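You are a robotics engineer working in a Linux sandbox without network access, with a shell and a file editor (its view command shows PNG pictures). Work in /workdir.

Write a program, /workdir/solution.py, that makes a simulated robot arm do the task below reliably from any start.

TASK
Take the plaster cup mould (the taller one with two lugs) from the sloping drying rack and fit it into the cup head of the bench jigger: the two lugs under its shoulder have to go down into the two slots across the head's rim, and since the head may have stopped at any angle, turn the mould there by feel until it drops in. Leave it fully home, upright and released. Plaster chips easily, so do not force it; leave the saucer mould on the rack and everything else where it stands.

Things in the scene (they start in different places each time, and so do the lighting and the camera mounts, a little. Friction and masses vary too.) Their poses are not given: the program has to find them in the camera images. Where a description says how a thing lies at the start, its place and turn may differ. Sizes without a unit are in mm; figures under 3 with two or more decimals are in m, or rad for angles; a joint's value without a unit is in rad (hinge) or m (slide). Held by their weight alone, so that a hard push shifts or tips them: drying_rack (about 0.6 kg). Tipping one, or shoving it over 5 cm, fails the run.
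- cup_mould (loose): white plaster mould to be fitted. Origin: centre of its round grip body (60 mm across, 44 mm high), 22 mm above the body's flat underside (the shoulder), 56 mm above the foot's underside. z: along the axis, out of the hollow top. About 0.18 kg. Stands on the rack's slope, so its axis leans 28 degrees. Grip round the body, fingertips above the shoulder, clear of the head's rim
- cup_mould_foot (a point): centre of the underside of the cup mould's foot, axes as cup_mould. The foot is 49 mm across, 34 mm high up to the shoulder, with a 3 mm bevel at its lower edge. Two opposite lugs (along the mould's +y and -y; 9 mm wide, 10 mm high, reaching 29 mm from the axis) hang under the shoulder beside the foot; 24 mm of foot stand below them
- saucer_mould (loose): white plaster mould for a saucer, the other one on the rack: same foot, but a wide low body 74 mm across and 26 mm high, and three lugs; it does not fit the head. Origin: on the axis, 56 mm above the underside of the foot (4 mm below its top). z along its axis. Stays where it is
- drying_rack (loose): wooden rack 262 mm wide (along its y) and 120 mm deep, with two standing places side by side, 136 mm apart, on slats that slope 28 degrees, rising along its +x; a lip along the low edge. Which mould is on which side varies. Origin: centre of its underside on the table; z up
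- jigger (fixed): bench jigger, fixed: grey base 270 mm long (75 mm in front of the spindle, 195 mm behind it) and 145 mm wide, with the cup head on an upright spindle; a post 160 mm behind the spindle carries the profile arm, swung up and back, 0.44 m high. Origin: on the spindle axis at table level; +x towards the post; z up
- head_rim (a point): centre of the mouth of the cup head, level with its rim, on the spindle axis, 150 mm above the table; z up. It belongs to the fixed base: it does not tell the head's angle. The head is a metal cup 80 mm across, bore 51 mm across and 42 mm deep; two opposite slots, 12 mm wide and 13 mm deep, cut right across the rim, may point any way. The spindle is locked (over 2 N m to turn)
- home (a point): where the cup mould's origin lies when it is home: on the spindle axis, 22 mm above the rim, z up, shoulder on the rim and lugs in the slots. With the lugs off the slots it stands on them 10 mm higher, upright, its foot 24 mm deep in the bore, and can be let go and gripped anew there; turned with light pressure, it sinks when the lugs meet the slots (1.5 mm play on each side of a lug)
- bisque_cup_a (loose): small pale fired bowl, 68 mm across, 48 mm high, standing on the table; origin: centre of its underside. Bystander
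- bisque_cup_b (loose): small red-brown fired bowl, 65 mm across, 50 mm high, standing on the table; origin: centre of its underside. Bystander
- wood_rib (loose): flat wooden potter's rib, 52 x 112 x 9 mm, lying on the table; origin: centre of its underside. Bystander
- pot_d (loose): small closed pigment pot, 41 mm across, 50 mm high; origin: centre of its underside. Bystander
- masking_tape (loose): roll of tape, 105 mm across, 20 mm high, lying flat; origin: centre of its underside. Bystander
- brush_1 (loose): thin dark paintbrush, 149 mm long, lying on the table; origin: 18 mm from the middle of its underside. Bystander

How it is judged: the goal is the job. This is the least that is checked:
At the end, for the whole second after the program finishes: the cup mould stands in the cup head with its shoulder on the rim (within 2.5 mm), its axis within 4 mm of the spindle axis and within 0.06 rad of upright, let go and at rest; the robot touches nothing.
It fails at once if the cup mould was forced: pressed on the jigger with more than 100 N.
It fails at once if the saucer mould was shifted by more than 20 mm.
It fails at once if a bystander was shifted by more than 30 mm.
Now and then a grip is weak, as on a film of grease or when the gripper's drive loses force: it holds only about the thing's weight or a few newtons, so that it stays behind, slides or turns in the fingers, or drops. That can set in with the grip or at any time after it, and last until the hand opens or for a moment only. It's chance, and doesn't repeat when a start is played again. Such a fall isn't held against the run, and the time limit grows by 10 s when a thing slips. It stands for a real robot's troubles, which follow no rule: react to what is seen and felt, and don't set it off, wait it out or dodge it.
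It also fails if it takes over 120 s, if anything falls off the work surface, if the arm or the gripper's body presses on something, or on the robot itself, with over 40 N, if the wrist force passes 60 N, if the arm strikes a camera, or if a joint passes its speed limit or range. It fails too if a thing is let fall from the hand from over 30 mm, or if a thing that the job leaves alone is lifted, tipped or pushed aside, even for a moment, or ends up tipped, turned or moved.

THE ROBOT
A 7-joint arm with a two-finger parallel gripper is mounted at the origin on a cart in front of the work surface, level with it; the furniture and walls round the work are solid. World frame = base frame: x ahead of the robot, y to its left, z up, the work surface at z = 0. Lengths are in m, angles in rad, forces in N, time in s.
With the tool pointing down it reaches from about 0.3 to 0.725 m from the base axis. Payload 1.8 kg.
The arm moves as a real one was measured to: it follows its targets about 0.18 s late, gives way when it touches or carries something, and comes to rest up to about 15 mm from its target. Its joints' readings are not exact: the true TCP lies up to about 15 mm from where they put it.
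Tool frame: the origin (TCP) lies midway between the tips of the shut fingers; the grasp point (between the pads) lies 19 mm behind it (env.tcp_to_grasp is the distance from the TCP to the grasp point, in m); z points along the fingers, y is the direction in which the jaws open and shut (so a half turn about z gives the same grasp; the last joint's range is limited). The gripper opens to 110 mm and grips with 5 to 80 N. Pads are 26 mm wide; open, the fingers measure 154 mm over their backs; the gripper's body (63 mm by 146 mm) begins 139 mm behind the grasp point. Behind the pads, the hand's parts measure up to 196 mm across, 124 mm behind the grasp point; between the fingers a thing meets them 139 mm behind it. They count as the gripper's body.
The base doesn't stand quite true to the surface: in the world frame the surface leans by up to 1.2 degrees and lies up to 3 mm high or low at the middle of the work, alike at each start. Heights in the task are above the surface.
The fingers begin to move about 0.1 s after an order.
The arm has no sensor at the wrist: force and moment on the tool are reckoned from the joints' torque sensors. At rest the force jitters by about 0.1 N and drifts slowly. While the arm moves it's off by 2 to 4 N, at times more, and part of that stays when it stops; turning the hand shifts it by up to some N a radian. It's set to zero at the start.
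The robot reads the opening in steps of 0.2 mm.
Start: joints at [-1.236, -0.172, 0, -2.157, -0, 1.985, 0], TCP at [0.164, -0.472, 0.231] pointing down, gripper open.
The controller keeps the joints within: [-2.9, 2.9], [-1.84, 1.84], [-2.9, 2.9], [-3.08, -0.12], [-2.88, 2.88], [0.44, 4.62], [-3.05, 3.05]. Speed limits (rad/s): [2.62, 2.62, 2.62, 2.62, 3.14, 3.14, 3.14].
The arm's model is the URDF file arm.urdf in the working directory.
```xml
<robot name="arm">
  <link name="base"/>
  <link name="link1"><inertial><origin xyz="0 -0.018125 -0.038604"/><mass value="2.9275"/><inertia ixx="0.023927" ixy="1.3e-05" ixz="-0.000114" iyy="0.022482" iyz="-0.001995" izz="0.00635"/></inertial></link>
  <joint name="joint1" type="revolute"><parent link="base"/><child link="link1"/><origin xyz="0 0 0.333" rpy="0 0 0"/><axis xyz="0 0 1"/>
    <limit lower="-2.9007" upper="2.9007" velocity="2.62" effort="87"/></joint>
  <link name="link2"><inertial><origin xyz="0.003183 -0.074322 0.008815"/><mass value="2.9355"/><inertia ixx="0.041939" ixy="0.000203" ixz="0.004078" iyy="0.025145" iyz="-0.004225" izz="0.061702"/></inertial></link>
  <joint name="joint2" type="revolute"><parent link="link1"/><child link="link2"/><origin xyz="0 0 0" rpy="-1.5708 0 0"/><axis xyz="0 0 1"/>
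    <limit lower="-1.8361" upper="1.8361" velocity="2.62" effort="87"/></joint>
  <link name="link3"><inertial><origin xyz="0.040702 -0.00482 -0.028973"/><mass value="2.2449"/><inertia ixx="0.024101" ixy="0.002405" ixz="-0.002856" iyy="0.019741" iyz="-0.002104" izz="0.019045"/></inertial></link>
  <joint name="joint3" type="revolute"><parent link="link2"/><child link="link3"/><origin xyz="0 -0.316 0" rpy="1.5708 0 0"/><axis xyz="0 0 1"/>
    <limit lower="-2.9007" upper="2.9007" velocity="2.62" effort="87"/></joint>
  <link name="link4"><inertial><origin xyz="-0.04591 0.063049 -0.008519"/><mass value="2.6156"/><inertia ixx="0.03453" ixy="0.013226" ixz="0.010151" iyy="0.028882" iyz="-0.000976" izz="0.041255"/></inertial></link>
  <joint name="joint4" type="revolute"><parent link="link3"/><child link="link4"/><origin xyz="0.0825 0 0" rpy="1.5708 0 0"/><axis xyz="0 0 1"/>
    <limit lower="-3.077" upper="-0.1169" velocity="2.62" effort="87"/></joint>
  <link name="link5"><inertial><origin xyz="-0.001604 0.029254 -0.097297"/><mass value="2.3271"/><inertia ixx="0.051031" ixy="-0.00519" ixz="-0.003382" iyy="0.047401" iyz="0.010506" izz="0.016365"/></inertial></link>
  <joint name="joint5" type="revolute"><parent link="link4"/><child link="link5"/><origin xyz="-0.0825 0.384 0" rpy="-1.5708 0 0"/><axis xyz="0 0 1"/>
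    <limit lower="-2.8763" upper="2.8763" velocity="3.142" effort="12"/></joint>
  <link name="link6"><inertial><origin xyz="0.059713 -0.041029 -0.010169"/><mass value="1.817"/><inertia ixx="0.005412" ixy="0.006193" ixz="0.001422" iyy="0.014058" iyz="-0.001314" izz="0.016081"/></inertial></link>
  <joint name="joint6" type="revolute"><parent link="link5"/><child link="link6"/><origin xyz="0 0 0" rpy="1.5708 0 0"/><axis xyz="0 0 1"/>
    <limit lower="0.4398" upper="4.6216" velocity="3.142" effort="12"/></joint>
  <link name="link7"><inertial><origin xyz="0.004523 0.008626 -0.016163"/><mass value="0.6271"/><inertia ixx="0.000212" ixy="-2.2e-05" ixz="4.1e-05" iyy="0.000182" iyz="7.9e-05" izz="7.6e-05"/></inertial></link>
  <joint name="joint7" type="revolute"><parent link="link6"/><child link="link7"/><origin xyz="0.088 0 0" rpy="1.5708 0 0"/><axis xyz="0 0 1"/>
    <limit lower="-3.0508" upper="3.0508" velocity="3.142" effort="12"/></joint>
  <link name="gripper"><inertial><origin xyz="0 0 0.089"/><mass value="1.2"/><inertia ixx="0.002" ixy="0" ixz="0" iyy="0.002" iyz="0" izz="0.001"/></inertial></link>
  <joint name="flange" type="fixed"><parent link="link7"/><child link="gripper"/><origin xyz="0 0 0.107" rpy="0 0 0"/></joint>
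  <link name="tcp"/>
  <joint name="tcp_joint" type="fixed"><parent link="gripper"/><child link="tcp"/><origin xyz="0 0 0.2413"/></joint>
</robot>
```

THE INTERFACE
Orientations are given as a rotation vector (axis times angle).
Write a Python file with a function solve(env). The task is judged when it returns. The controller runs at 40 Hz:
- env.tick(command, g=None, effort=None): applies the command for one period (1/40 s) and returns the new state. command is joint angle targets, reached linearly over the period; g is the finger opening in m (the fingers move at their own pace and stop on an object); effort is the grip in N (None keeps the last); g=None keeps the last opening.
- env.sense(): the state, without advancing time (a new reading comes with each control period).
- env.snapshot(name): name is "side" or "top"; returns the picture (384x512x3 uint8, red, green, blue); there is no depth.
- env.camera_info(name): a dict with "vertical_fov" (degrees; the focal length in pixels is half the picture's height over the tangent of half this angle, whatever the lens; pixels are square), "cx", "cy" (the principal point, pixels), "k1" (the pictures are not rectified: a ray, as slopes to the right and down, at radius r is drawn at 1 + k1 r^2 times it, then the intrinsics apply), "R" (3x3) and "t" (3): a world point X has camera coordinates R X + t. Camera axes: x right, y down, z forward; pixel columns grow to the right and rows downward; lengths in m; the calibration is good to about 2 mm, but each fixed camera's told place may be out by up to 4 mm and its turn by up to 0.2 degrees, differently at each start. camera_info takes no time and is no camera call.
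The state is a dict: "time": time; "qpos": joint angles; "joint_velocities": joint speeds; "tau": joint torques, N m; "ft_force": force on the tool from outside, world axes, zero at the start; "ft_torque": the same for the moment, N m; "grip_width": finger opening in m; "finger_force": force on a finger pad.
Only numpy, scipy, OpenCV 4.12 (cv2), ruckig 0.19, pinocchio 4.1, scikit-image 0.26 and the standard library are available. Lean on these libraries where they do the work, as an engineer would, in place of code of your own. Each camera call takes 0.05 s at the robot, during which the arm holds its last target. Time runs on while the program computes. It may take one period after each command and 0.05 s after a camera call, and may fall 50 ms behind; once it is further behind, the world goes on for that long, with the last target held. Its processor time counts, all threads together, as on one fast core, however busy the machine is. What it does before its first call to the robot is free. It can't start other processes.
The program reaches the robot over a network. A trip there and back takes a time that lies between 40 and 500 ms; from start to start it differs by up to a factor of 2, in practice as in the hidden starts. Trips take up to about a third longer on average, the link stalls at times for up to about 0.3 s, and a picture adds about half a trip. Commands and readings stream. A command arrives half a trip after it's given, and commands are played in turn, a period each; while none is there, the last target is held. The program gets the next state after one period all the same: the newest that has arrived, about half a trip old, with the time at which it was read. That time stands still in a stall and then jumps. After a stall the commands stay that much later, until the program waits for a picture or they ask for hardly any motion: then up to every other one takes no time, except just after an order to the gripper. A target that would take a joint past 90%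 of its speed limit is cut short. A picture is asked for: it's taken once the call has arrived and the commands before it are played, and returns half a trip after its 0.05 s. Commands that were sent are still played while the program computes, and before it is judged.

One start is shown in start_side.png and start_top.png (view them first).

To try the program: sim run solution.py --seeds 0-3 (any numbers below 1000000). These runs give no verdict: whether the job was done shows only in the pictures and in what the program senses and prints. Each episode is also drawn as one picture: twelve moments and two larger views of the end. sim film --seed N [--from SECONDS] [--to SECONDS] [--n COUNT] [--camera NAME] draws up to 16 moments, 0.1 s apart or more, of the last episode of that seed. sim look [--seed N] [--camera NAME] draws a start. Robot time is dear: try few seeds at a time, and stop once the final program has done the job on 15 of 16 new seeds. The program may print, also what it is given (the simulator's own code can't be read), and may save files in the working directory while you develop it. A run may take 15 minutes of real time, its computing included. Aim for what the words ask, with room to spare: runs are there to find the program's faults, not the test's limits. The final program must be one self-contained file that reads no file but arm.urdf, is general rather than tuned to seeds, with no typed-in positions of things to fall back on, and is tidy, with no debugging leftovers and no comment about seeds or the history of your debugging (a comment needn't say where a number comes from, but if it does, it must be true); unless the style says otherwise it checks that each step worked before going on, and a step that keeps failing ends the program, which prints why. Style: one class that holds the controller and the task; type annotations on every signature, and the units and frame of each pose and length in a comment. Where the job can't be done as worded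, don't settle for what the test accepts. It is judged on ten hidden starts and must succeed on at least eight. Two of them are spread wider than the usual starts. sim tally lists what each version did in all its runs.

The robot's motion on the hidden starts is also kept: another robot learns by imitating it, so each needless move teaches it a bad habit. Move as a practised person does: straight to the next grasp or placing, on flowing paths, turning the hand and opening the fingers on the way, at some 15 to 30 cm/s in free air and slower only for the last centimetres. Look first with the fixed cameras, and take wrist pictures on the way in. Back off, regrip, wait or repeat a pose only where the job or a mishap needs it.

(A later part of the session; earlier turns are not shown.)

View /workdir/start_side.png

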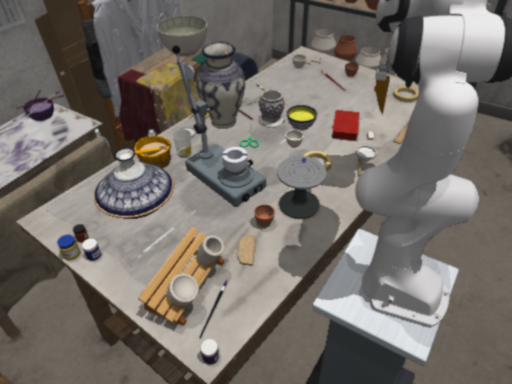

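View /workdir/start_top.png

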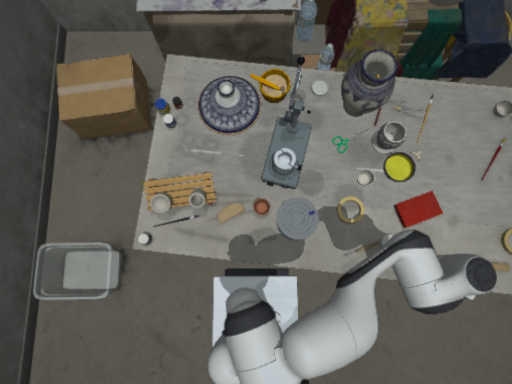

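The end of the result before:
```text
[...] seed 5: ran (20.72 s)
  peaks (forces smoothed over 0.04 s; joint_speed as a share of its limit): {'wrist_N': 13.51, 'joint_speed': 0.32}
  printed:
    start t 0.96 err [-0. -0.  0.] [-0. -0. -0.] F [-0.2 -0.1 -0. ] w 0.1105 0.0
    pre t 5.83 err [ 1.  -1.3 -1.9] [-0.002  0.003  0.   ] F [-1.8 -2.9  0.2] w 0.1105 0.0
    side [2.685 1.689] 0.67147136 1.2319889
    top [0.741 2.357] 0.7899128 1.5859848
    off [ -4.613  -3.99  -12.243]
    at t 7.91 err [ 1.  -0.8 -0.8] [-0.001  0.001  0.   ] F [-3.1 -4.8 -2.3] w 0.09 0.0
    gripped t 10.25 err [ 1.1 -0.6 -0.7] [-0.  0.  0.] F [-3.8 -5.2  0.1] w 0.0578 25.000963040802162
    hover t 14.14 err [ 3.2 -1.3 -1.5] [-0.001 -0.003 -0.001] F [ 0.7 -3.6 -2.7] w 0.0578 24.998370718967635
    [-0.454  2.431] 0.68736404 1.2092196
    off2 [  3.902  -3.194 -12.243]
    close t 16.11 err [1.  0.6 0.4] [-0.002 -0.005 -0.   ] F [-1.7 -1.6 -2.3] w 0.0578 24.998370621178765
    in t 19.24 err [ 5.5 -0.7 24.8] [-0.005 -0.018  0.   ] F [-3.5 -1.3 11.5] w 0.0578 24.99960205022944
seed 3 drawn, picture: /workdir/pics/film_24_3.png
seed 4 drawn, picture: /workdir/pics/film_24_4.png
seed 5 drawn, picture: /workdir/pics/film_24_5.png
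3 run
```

```bash
cd /workdir; cat > dev/show.py <<'E'
from common import *
from rob import *
def tl(name,seed,t0=0,t1=999,out='/tmp/b.png'):
    d=pickle.load(open(f'/workdir/data/{name}_{seed}.pkl','rb'));L=[l for l in d['log'] if t0<l['time']<t1];A=lambda k:np.array([l[k] for l in L]);t=A('time')
    P=1e3*np.array([fk(x)[0] for x in A('qpos')]);C=1e3*np.array([fk(x)[0] for x in A('ref')])
    plot([('xyz'[j],t,[C[:,j],P[:,j]]) for j in range(3)]+[('j7',t,[A('ref')[:,6],A('qpos')[:,6],A('cmd')[:,6]]),('F',t,A('ft_force').T),('T',t,A('ft_torque').T),('w',t,[A('grip_width')]),('ff',t,[A('finger_force')])],out)
if __name__=='__main__':
  rows=[]
  for s in (3,4,5):
    d=pickle.load(open(f'data/v0_{s}.pkl','rb'));c=Cam(d['info']['side']);T=[]
    for p in d['pics']:
        if p['tag'] in('pre','gripped','hover','close','in'):
            a,R=fk(p['st']['qpos']);T.append(crop(p['side'],c.proj(a),32,6))
    rows.append(np.hstack(T))
  cv2.imwrite('/tmp/a.png',np.vstack(rows)[...,::-1]);tl('v0',3,13)
E
python dev/show.py
```

View /tmp/a.png

View /tmp/b.png

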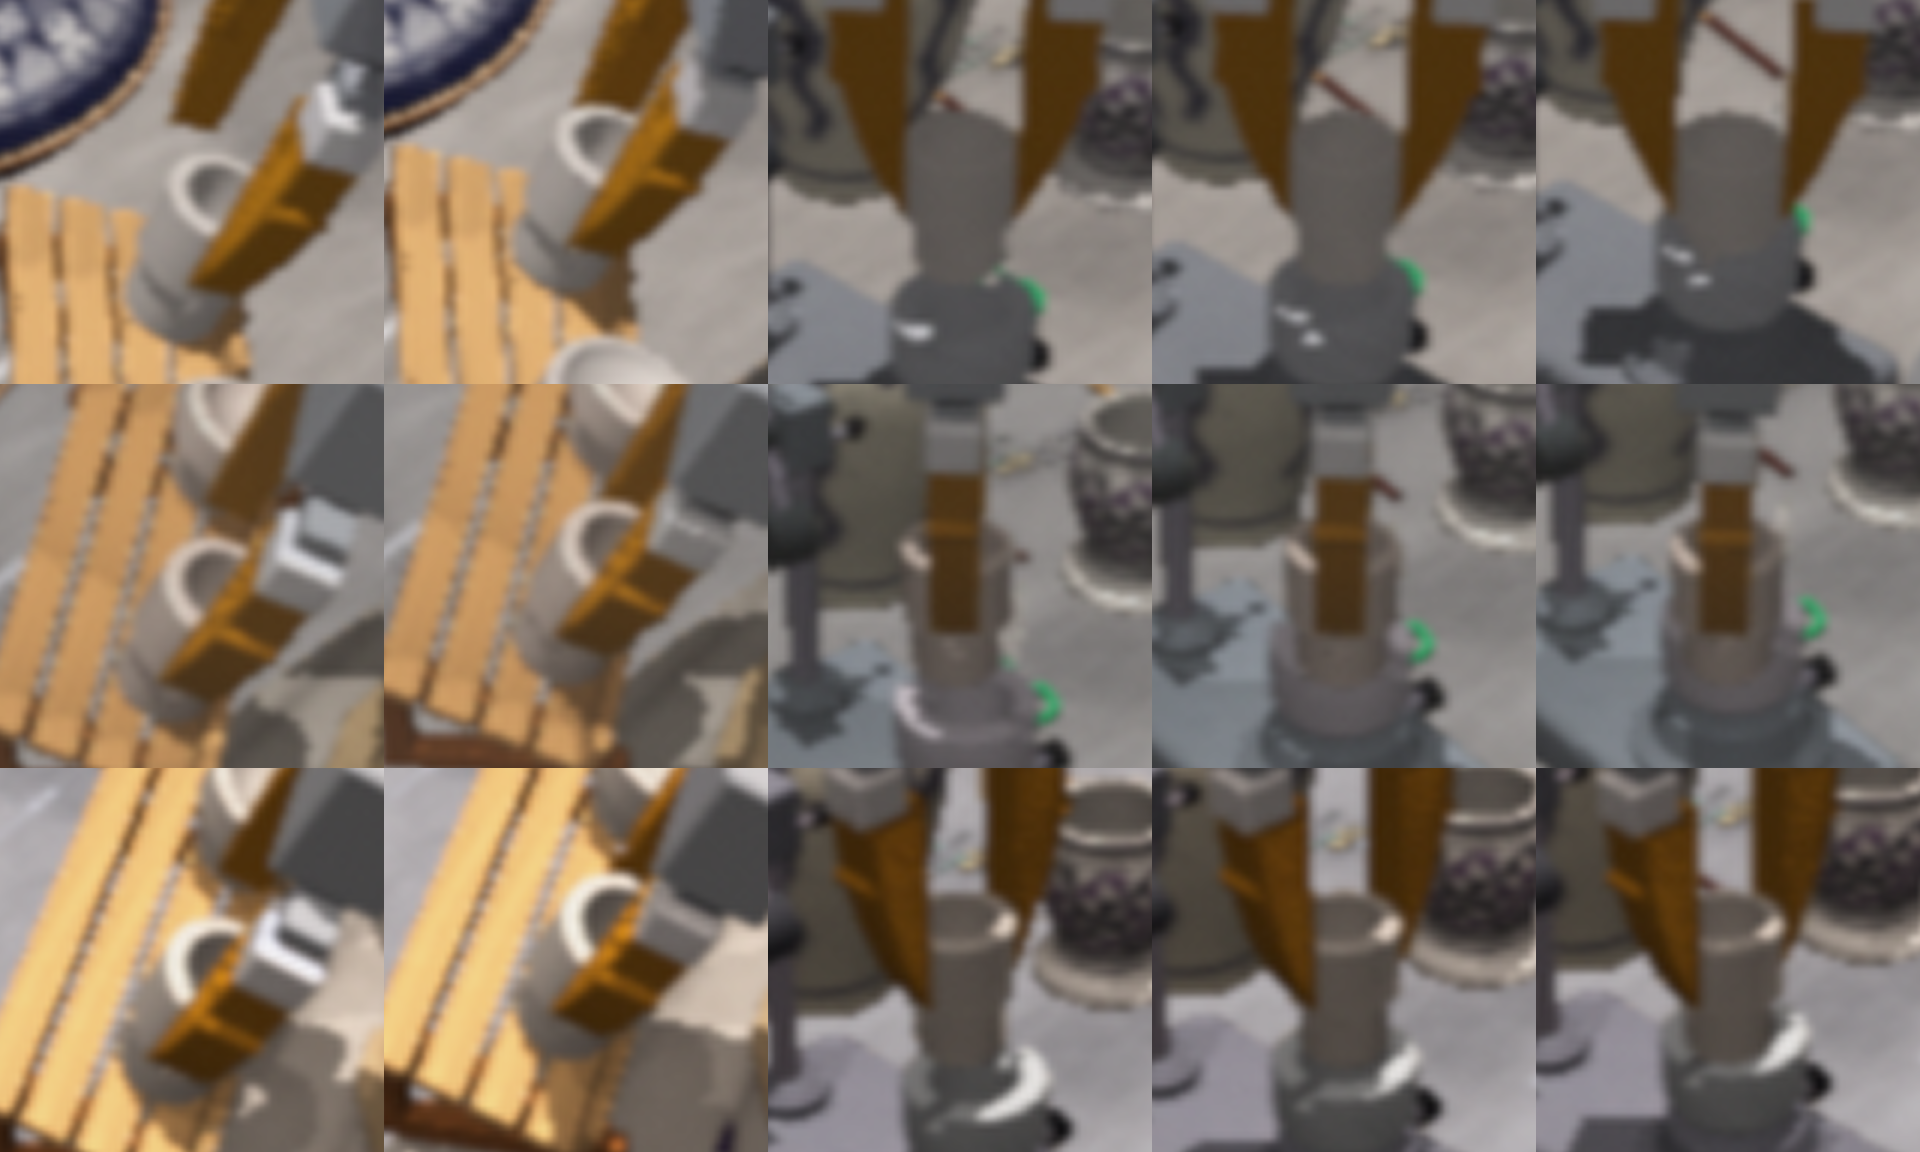

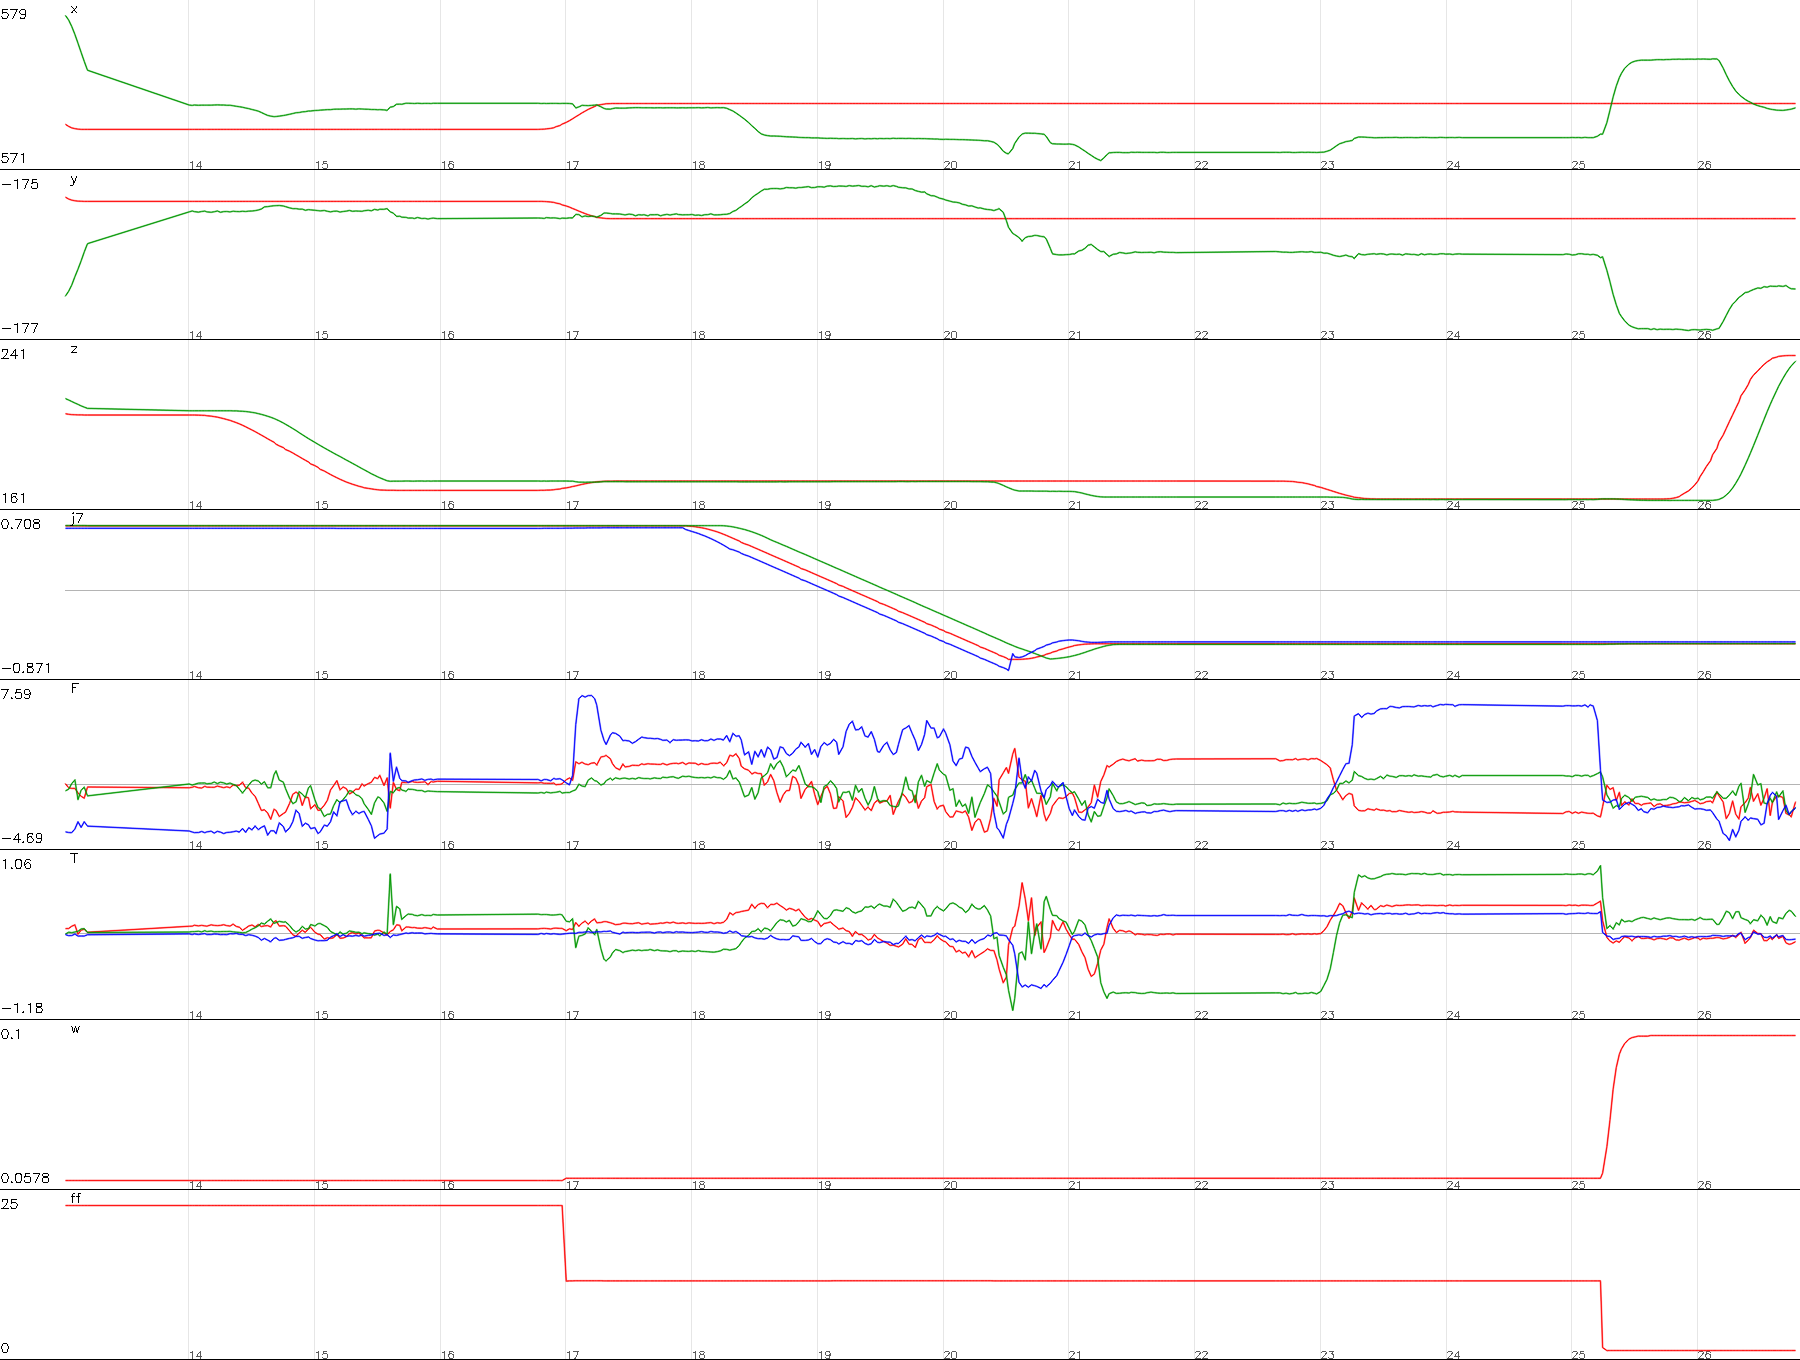

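```bash
cd /workdir; python - <<'E'
import sys;sys.path.insert(0,'dev')
from common import *
from rob import fk
T=[]
for s in (3,4,5):
    d=pickle.load(open(f'data/v0_{s}.pkl','rb'));row=[]
    for p in d['pics']:
      for n in ('side','top'):
        c=Cam(d['info'][n])
        if (p['tag'],n) in(('pre','side'),('pre','top'),('hover','side')):
            a,R=fk(p['st']['qpos']);u=c.proj(a-R[:,2]*.04);f=p[n].astype(np.float32)+3;r=f[...,2]/f[...,0]
            row+= [crop(p[n],u,40,4),crop(cv2.applyColorMap(np.uint8(np.clip(r/.8,0,1)*255),cv2.COLORMAP_JET)[...,::-1].copy(),u,40,4)]
            v=c.proj(a+R@[0,.04,-.05]).astype(int),c.proj(a+R@[0,-.04,-.05]).astype(int)
            if p['tag']=='hover':print(s,[p[n][x[1],x[0]] for x in v])
    T.append(np.hstack(row))
cv2.imwrite('/tmp/a.png',np.vstack(T)[...,::-1])
for s in range(20):
    d,c=load(s);a,R=fk([-1.236,-.173,0,-2.156,0,1.985,0]);u=c['side'].proj(a+R@[0,-.07,-.05]).astype(int);w=d['side'][u[1]-8:u[1]+8,u[0]-8:u[0]+8].reshape(-1,3).astype(float);k=np.argsort(w[:,2]/w[:,0])[:30];print(s,w[k].mean(0).round(),np.percentile(d['side'].reshape(-1,3),.1,axis=0),np.percentile(d['top'].reshape(-1,3),.1,axis=0))
E
```

View /tmp/a.png

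```text
3 [array([76, 49, 12], dtype=uint8), array([76, 49, 12], dtype=uint8)]
4 [array([107, 104, 103], dtype=uint8), array([85, 58, 24], dtype=uint8)]
5 [array([73, 45,  8], dtype=uint8), array([88, 54, 10], dtype=uint8)]
0 [82. 54. 12.] [22. 18.  6.] [13. 16.  0.]
1 [102.  64.  13.] [23. 19.  6.] [ 9. 12.  0.]
2 [125.  82.  17.] [21. 19.  6.] [ 8. 11.  0.]
3 [75. 48. 11.] [20. 16.  6.] [11. 14.  0.]
4 [92. 62. 27.] [23. 21. 18.] [ 7. 10.  0.]
5 [85. 52.  9.] [15. 12.  3.] [6. 8. 0.]
6 [91. 58. 11.] [16. 14.  4.] [ 6. 10. 10.]
7 [88. 67. 43.] [20. 16.  5.] [4. 7. 0.]
8 [96. 65. 31.] [25. 23. 21.] [ 9. 11.  0.]
9 [105.  73.  34.] [27. 25. 23.] [7. 9. 0.]
10 [114.  79.  38.] [34. 32. 28.] [14. 16.  0.]
11 [121.  78.  16.] [29. 27. 21.] [ 8. 11.  0.]
12 [99. 64. 13.] [17. 14.  5.] [7. 9. 0.]
13 [89. 58. 14.] [22. 19.  7.] [14. 20. 14.]
14 [86. 55. 12.] [21. 18.  5.] [13. 16.  0.]
15 [84. 54.  9.] [14. 12.  3.] [ 9. 13. 12.]
16 [65. 42.  7.] [15. 12.  3.] [7. 9. 0.]
17 [87. 53. 10.] [18. 15.  3.] [ 9. 10.  6.]
18 [82. 53. 12.] [23. 19.  7.] [11. 14.  0.]
19 [79. 52. 10.] [17. 16.  4.] [ 7. 10.  0.]
```

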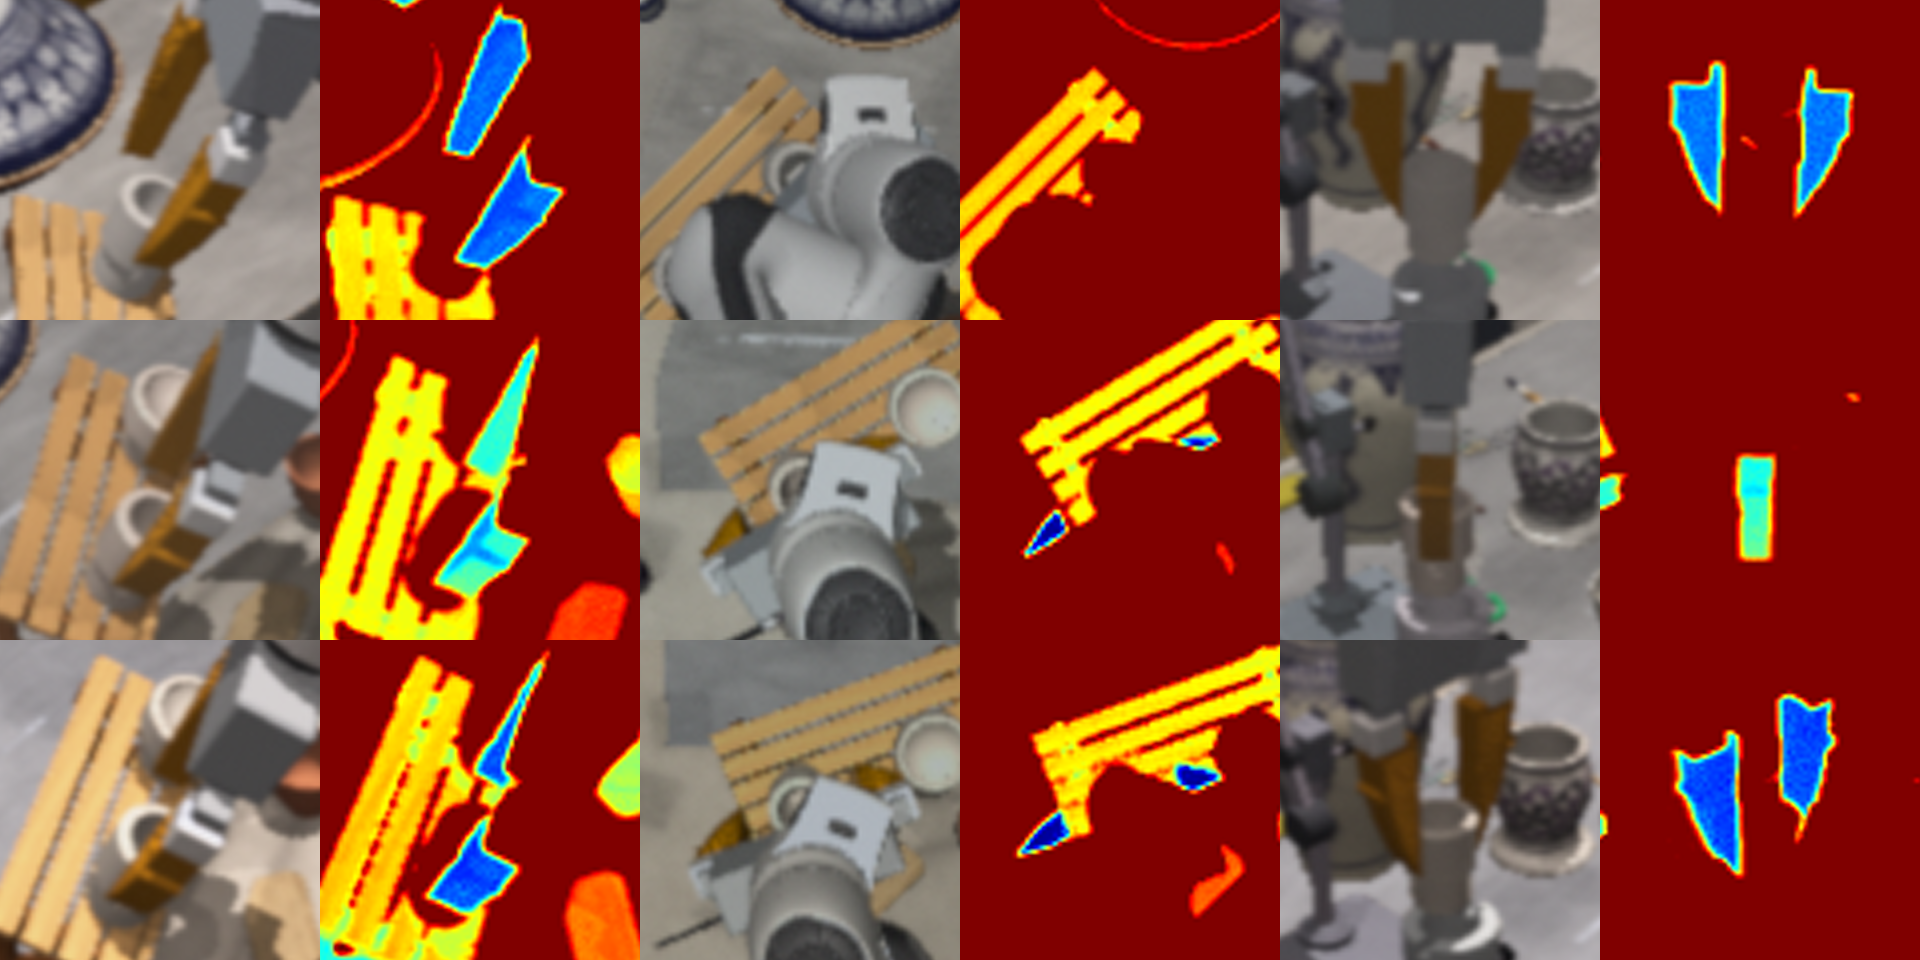

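```bash
cd /workdir; cat > dev/hand.py <<'E'
from vis import *
from rob import fk
import glob
def dehaze(im):
    return np.maximum(im.astype(np.float32)-np.percentile(im[::2,::2].min(-1),.1),0).astype(np.float32)
def hits(o,P,lo,hi):
    d=o-P;d[abs(d)<1e-9]=1e-9;a=(np.array(lo)-P)/d;b=(np.array(hi)-P)/d
    n=np.minimum(a,b).max(1);f=np.maximum(a,b).min(1);return (f>n)&(f>0)
def finger_pts(cam,a,R,w,sh,held=False,top=.07):
    t0,t1,hw,gap=sh;L=.085;o=R.T@(cam.o-a);PP=[];TT=[]
    for s in (-1,1):
        V=np.array([[x,s*(w/2+gap+y),z] for x in(-hw,hw) for y,z in((0,0),(t0,0),(t1,-L),(0,-L))])
        uv=cam.proj(V@R.T+a);h=cv2.convexHull(np.float32(uv),returnPoints=False).ravel();P=[];T=[]
        for i,j in zip(h,np.roll(h,-1)):
            k=int(np.linalg.norm(uv[j]-uv[i]))
            if k<2:continue
            p,t=seg(V[j],V[i],k);P.append(p);T.append(t)
        P=np.vstack(P);T=np.vstack(T);ok=(P[:,2]>-top)&~hits(o,P,[-.034,-.076,-.24],[.034,.076,-.155])
        for q in(-1,1):
            y=sorted([q*w/2,q*(w/2+.046)]);ok&=~hits(o,P,[-.016,y[0],-.16],[.016,y[1],-.095])
        if s*o[1]<0:
            for z,t in((0,.012),(-.03,.024),(-.06,.038)):
                y=sorted([-s*w/2,-s*(w/2+t)]);ok&=~hits(o,P,[-.016,y[0],-.1],[.016,y[1],z])
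            if held:ok&=~hits(o,P,[-.028,-w/2+.001,-.038],[.028,w/2-.001,.01])
        PP.append(P[ok]);TT.append(T[ok])
    return np.vstack(PP),np.vstack(TT)
SH=np.array([.001,.035,.0125,.001])
def fit_fingers(cam,im,a,R,w,sh=SH,held=False):
    f=dehaze(im);m=np.clip((.42-(f[...,2]+2)/(f[...,0]+2))/.2,0,1);B=f[...,2].copy()
    P,T=finger_pts(cam,a,R,w,sh,held);uv,n=contour(cam,P@R.T+a,T@R.T)
    x,s=search(lambda g:(sample(m,uv+g[:,None]-1.5*n)-sample(m,uv+g[:,None]+.8*n)).mean(-1),[0,0],[10,10],21,2)
    x,s2=search(lambda g:(np.arcsinh(-step(B,uv+g[:,None],n)/15)).mean(-1),x,[1.5,1.5],7,6)
    return x,s,s2,uv+x
def fit_cap(cam,im,a,R,r=.033,z=-.40):
    P,T=circle(r,z);uv,n=contour(cam,P@R.T+a,T@R.T);G=im.astype(np.float32).mean(-1);n=n*np.sign(((uv-uv.mean(0))*n).sum())
    x,s=search(lambda g:np.arcsinh(-step(G,uv+g[:,None],n)/15).mean(-1),[0,0],[12,12],25,8)
    return x,s,uv+x
def allpics():
    for f in sorted(glob.glob('/workdir/data/e1_*')+glob.glob('/workdir/data/v0_*')):
        d=pickle.load(open(f,'rb'));c={n:Cam(d['info'][n]) for n in d['info']}
        for p in d['pics']:yield f[14:-4],c,p,*fk(p['st']['qpos']),p['st']['grip_width']+(.0022 if p['st']['finger_force']>1 else 0),p['st']['finger_force']>1
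if __name__=='__main__':
    np.set_printoptions(precision=2,suppress=True,linewidth=200)
    A=[x for x in allpics() if x[2]['tag'] not in('start','pre3','turned','close')]
    cost=lambda x:-sum(fit_fingers(c['side'],p['side'],a,R,w,x/1e3,h)[2] for _,c,p,a,R,w,h in A)
    r=optimize.minimize(cost,SH*1e3,method='Nelder-Mead',options=dict(initial_simplex=SH*1e3+np.vstack([np.zeros(4),np.eye(4)]),xatol=.1,fatol=.05));print(r.x,r.fun,cost(SH*1e3))
    sh=r.x/1e3;T=[]
    for f,c,p,a,R,w,h in A:
        x,s,s2,uv=fit_fingers(c['side'],p['side'],a,R,w,sh,h);o=''
        for n in c:
            cap=[fit_cap(c[n],p[n],a,R,r=r) for r in np.arange(.028,.038,.0005)];k=np.argmax([o[1] for o in cap]);o+=' %s cap %.1f %s %.2f'%(n,28+k/2,cap[k][0],cap[k][1])
        print(f,p['tag'],x,'%.2f %.2f'%(s,s2),len(uv),o)
        u=uv.mean(0);t=crop(p['side'],u,30,5)
        for z in (uv-u)*5+150:cv2.circle(t,tuple(np.round(z).astype(int).tolist()),1,(0,255,0),-1)
        T.append(t)
    cv2.imwrite('/tmp/a.png',np.vstack([np.hstack(T[i*6:i*6+6]) for i in range(len(T)//6)])[...,::-1])
E
python dev/hand.py
```

View /tmp/a.png

```text
[ 4.22 39.17 12.61  0.38] -43.08201599121094 -42.071026
e1_5 mid [-0.27  1.95] 0.70 1.79 104  side cap 36.5 [ -7.94 -12.99] 0.46 top cap 33.0 [-0.2  -2.34] 1.78
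e1_5 pre0 [3.13 1.44] 0.86 2.15 77  side cap 37.5 [ 1.86 -8.54] 1.14 top cap 35.0 [0.14 3.77] 1.52
e1_5 pre1 [2.81 1.66] 0.74 1.57 95  side cap 37.5 [ 2.9  -7.82] 1.17 top cap 35.0 [0.22 3.78] 1.53
e1_5 pre2 [2.75 1.82] 0.79 2.33 95  side cap 28.0 [ 0.42 -5.  ] 1.11 top cap 35.0 [0.14 3.68] 1.52
e1_5 head [-0.64  2.13] 0.80 1.92 94  side cap 28.0 [-14.86 -14.3 ] 0.32 top cap 32.0 [ 0.17 -2.65] 1.48
e1_5 head2 [-0.47  2.2 ] 0.70 1.76 86  side cap 28.0 [-14.92 -13.57] 0.32 top cap 32.5 [ 0.2  -2.63] 1.53
e1_5 head3 [-0.46  2.11] 0.72 2.32 40  side cap 28.0 [-14.78 -12.85] 0.33 top cap 32.5 [ 0.13 -2.76] 1.47
v0_3 pre [1.76 1.7 ] 0.84 2.13 98  side cap 28.0 [ 2.94 -7.18] 1.14 top cap 34.5 [2.62 1.35] 1.79
v0_3 at [ 4.18 -2.04] 0.76 1.82 95  side cap 28.0 [ -4.05 -14.34] 0.78 top cap 34.0 [2.55 1.48] 1.82
v0_3 gripped [1.81 1.19] 0.90 2.00 69  side cap 28.0 [ -4.25 -14.  ] 0.75 top cap 34.0 [2.49 1.44] 1.83
v0_3 hover [-0.2   0.23] 0.87 1.55 83  side cap 28.0 [ 1.19 11.78] 0.76 top cap 32.5 [ 0.8  -3.85] 1.79
v0_3 in [-0.04  0.  ] 0.92 1.91 84  side cap 28.0 [-0.73 -7.85] 1.08 top cap 32.5 [ 0.62 -3.31] 1.82
v0_3 down [-0.24  0.66] 0.86 1.83 54  side cap 28.0 [-1.63 -8.09] 1.14 top cap 32.5 [ 0.8  -3.31] 1.78
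v0_3 end [-0.35  1.28] 0.68 1.89 94  side cap 28.0 [-14.79 -13.66] 0.29 top cap 32.5 [ 0.61 -4.18] 1.70
v0_4 pre [2.66 2.99] 0.86 1.67 79  side cap 34.5 [ 4.39 -5.49] 1.14 top cap 35.0 [0.51 4.34] 1.63
v0_4 at [4.88 0.04] 0.80 1.59 72  side cap 37.0 [ 4.32 -6.37] 1.16 top cap 35.0 [0.41 4.31] 1.64
v0_4 gripped [2.97 2.27] 0.94 1.73 57  side cap 37.0 [ 4.33 -6.39] 1.16 top cap 35.0 [0.46 4.37] 1.63
v0_4 hover [-0.47  3.14] 0.84 1.50 40  side cap 28.0 [-2.91 -5.39] 0.75 top cap 32.0 [-0.42 -0.99] 1.79
v0_4 in [-0.34  2.84] 0.82 1.43 38  side cap 28.0 [-0.02 -5.33] 1.00 top cap 32.5 [-0.45 -0.72] 1.75
v0_5 pre [3.13 1.44] 0.88 1.76 65  side cap 37.5 [ 5.07 -7.61] 1.38 top cap 35.0 [0.22 3.56] 1.62
v0_5 at [ 4.69 -0.35] 0.80 1.53 62  side cap 32.0 [ 8.08 -5.71] 1.23 top cap 35.0 [0.17 3.56] 1.61
v0_5 gripped [3.66 0.8 ] 0.93 1.63 48  side cap 32.0 [ 7.99 -5.69] 1.24 top cap 35.0 [0.2  3.57] 1.60
v0_5 hover [-0.53  1.73] 0.90 1.61 71  side cap 30.0 [-14.65 -13.2 ] 0.33 top cap 32.0 [ 0.02 -2.59] 1.49
v0_5 in [-0.48  1.37] 0.95 1.67 71  side cap 28.0 [ 3.14 12.76] 0.96 top cap 32.0 [ 0.05 -2.17] 1.50
```

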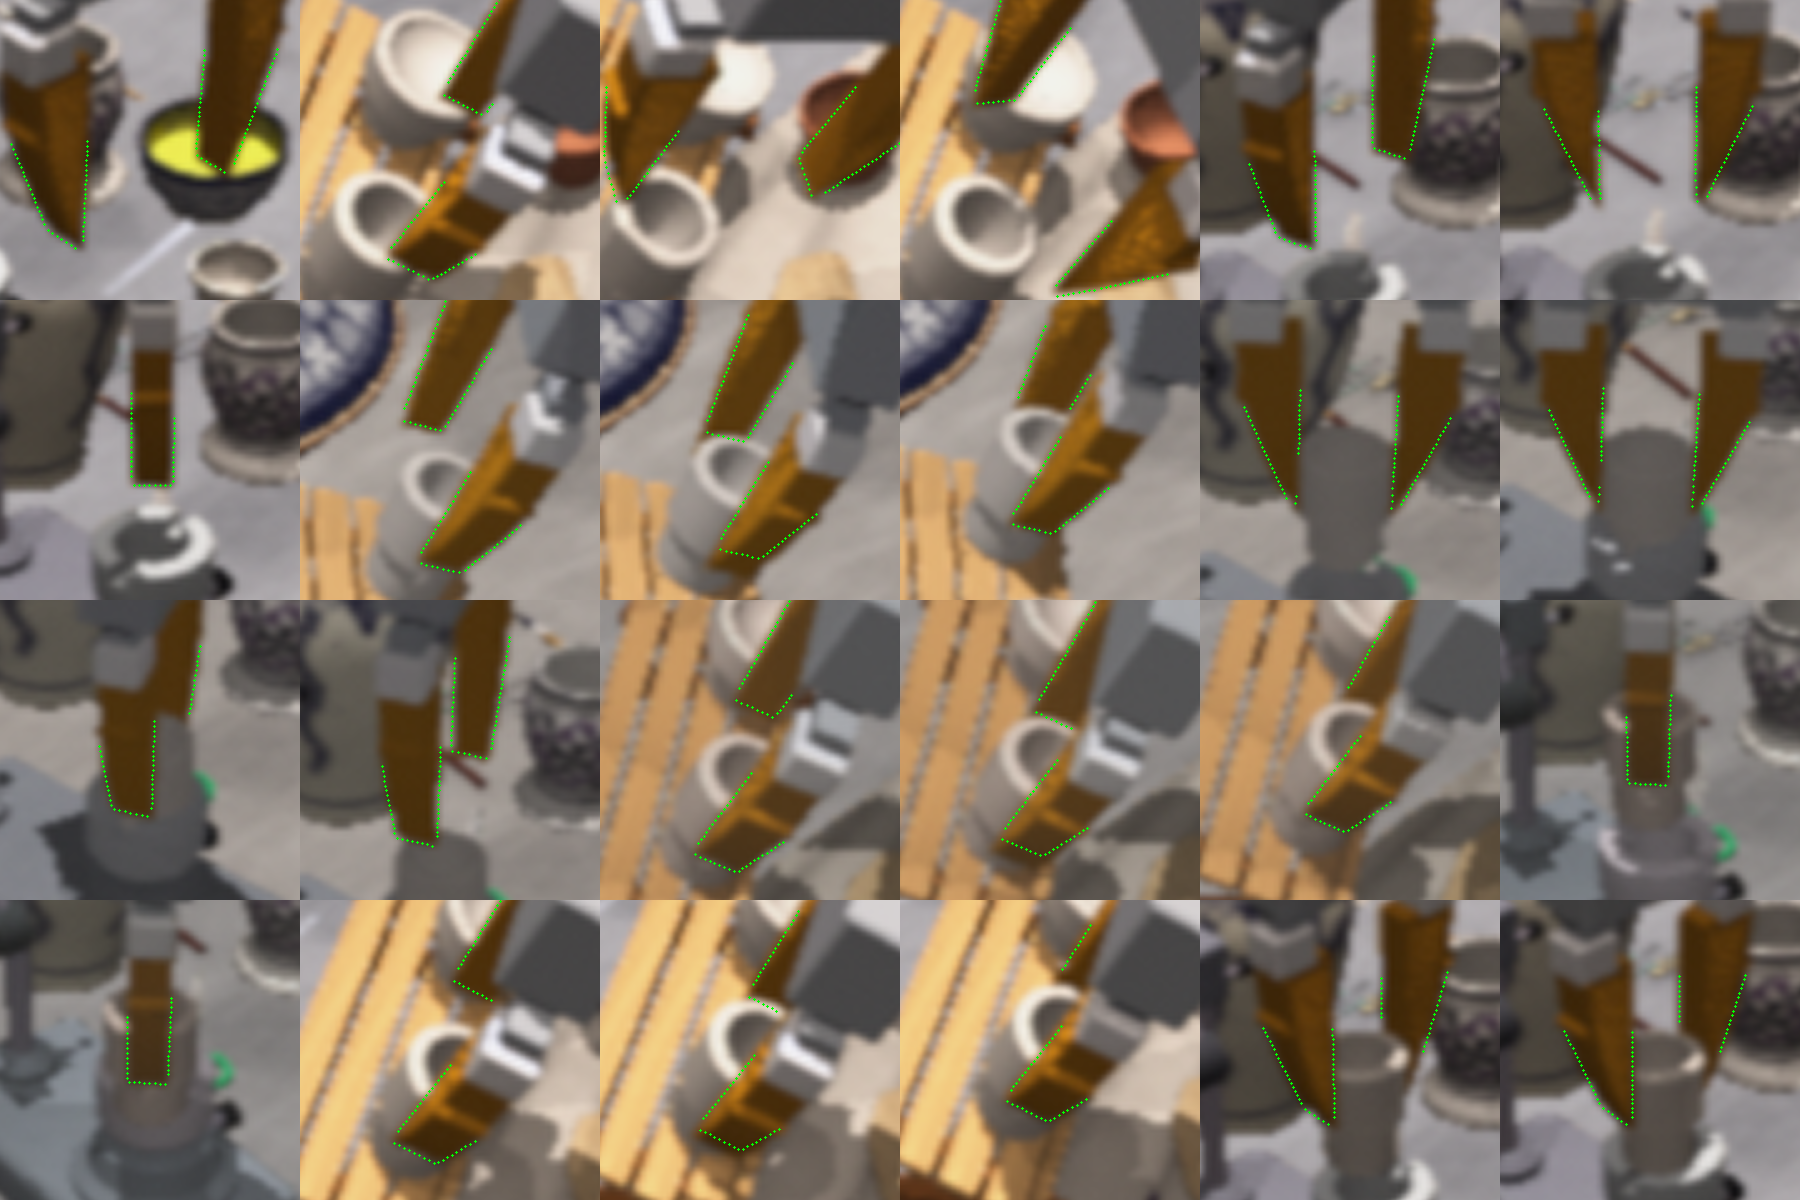

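```bash
cd /workdir; python - <<'E'
import sys;sys.path.insert(0,'dev')
from hand import *
T=[]
for f,c,p,a,R,w,h in allpics():
    if (f[:2]=='v0' and p['tag'] in('pre','hover')) or (f=='e1_5' and p['tag']=='mid'):
      for n in ('top','side'):
        if n=='side' and p['tag']!='pre':continue
        u=c[n].proj(a-R[:,2]*.415);t=crop(p[n],u,27,7)
        for z in(-.39,-.40,-.41,-.42,-.43):cv2.circle(t,tuple(np.round((c[n].proj(a+R[:,2]*z)-u)*7+189).astype(int).tolist()),1,(0,255,0),-1)
        T.append(cv2.convertScaleAbs(t,alpha=1.5))
cv2.imwrite('/tmp/a.png',np.vstack([np.hstack(T[:5]),np.hstack(T[5:10])])[...,::-1])
E
```

View /tmp/a.png

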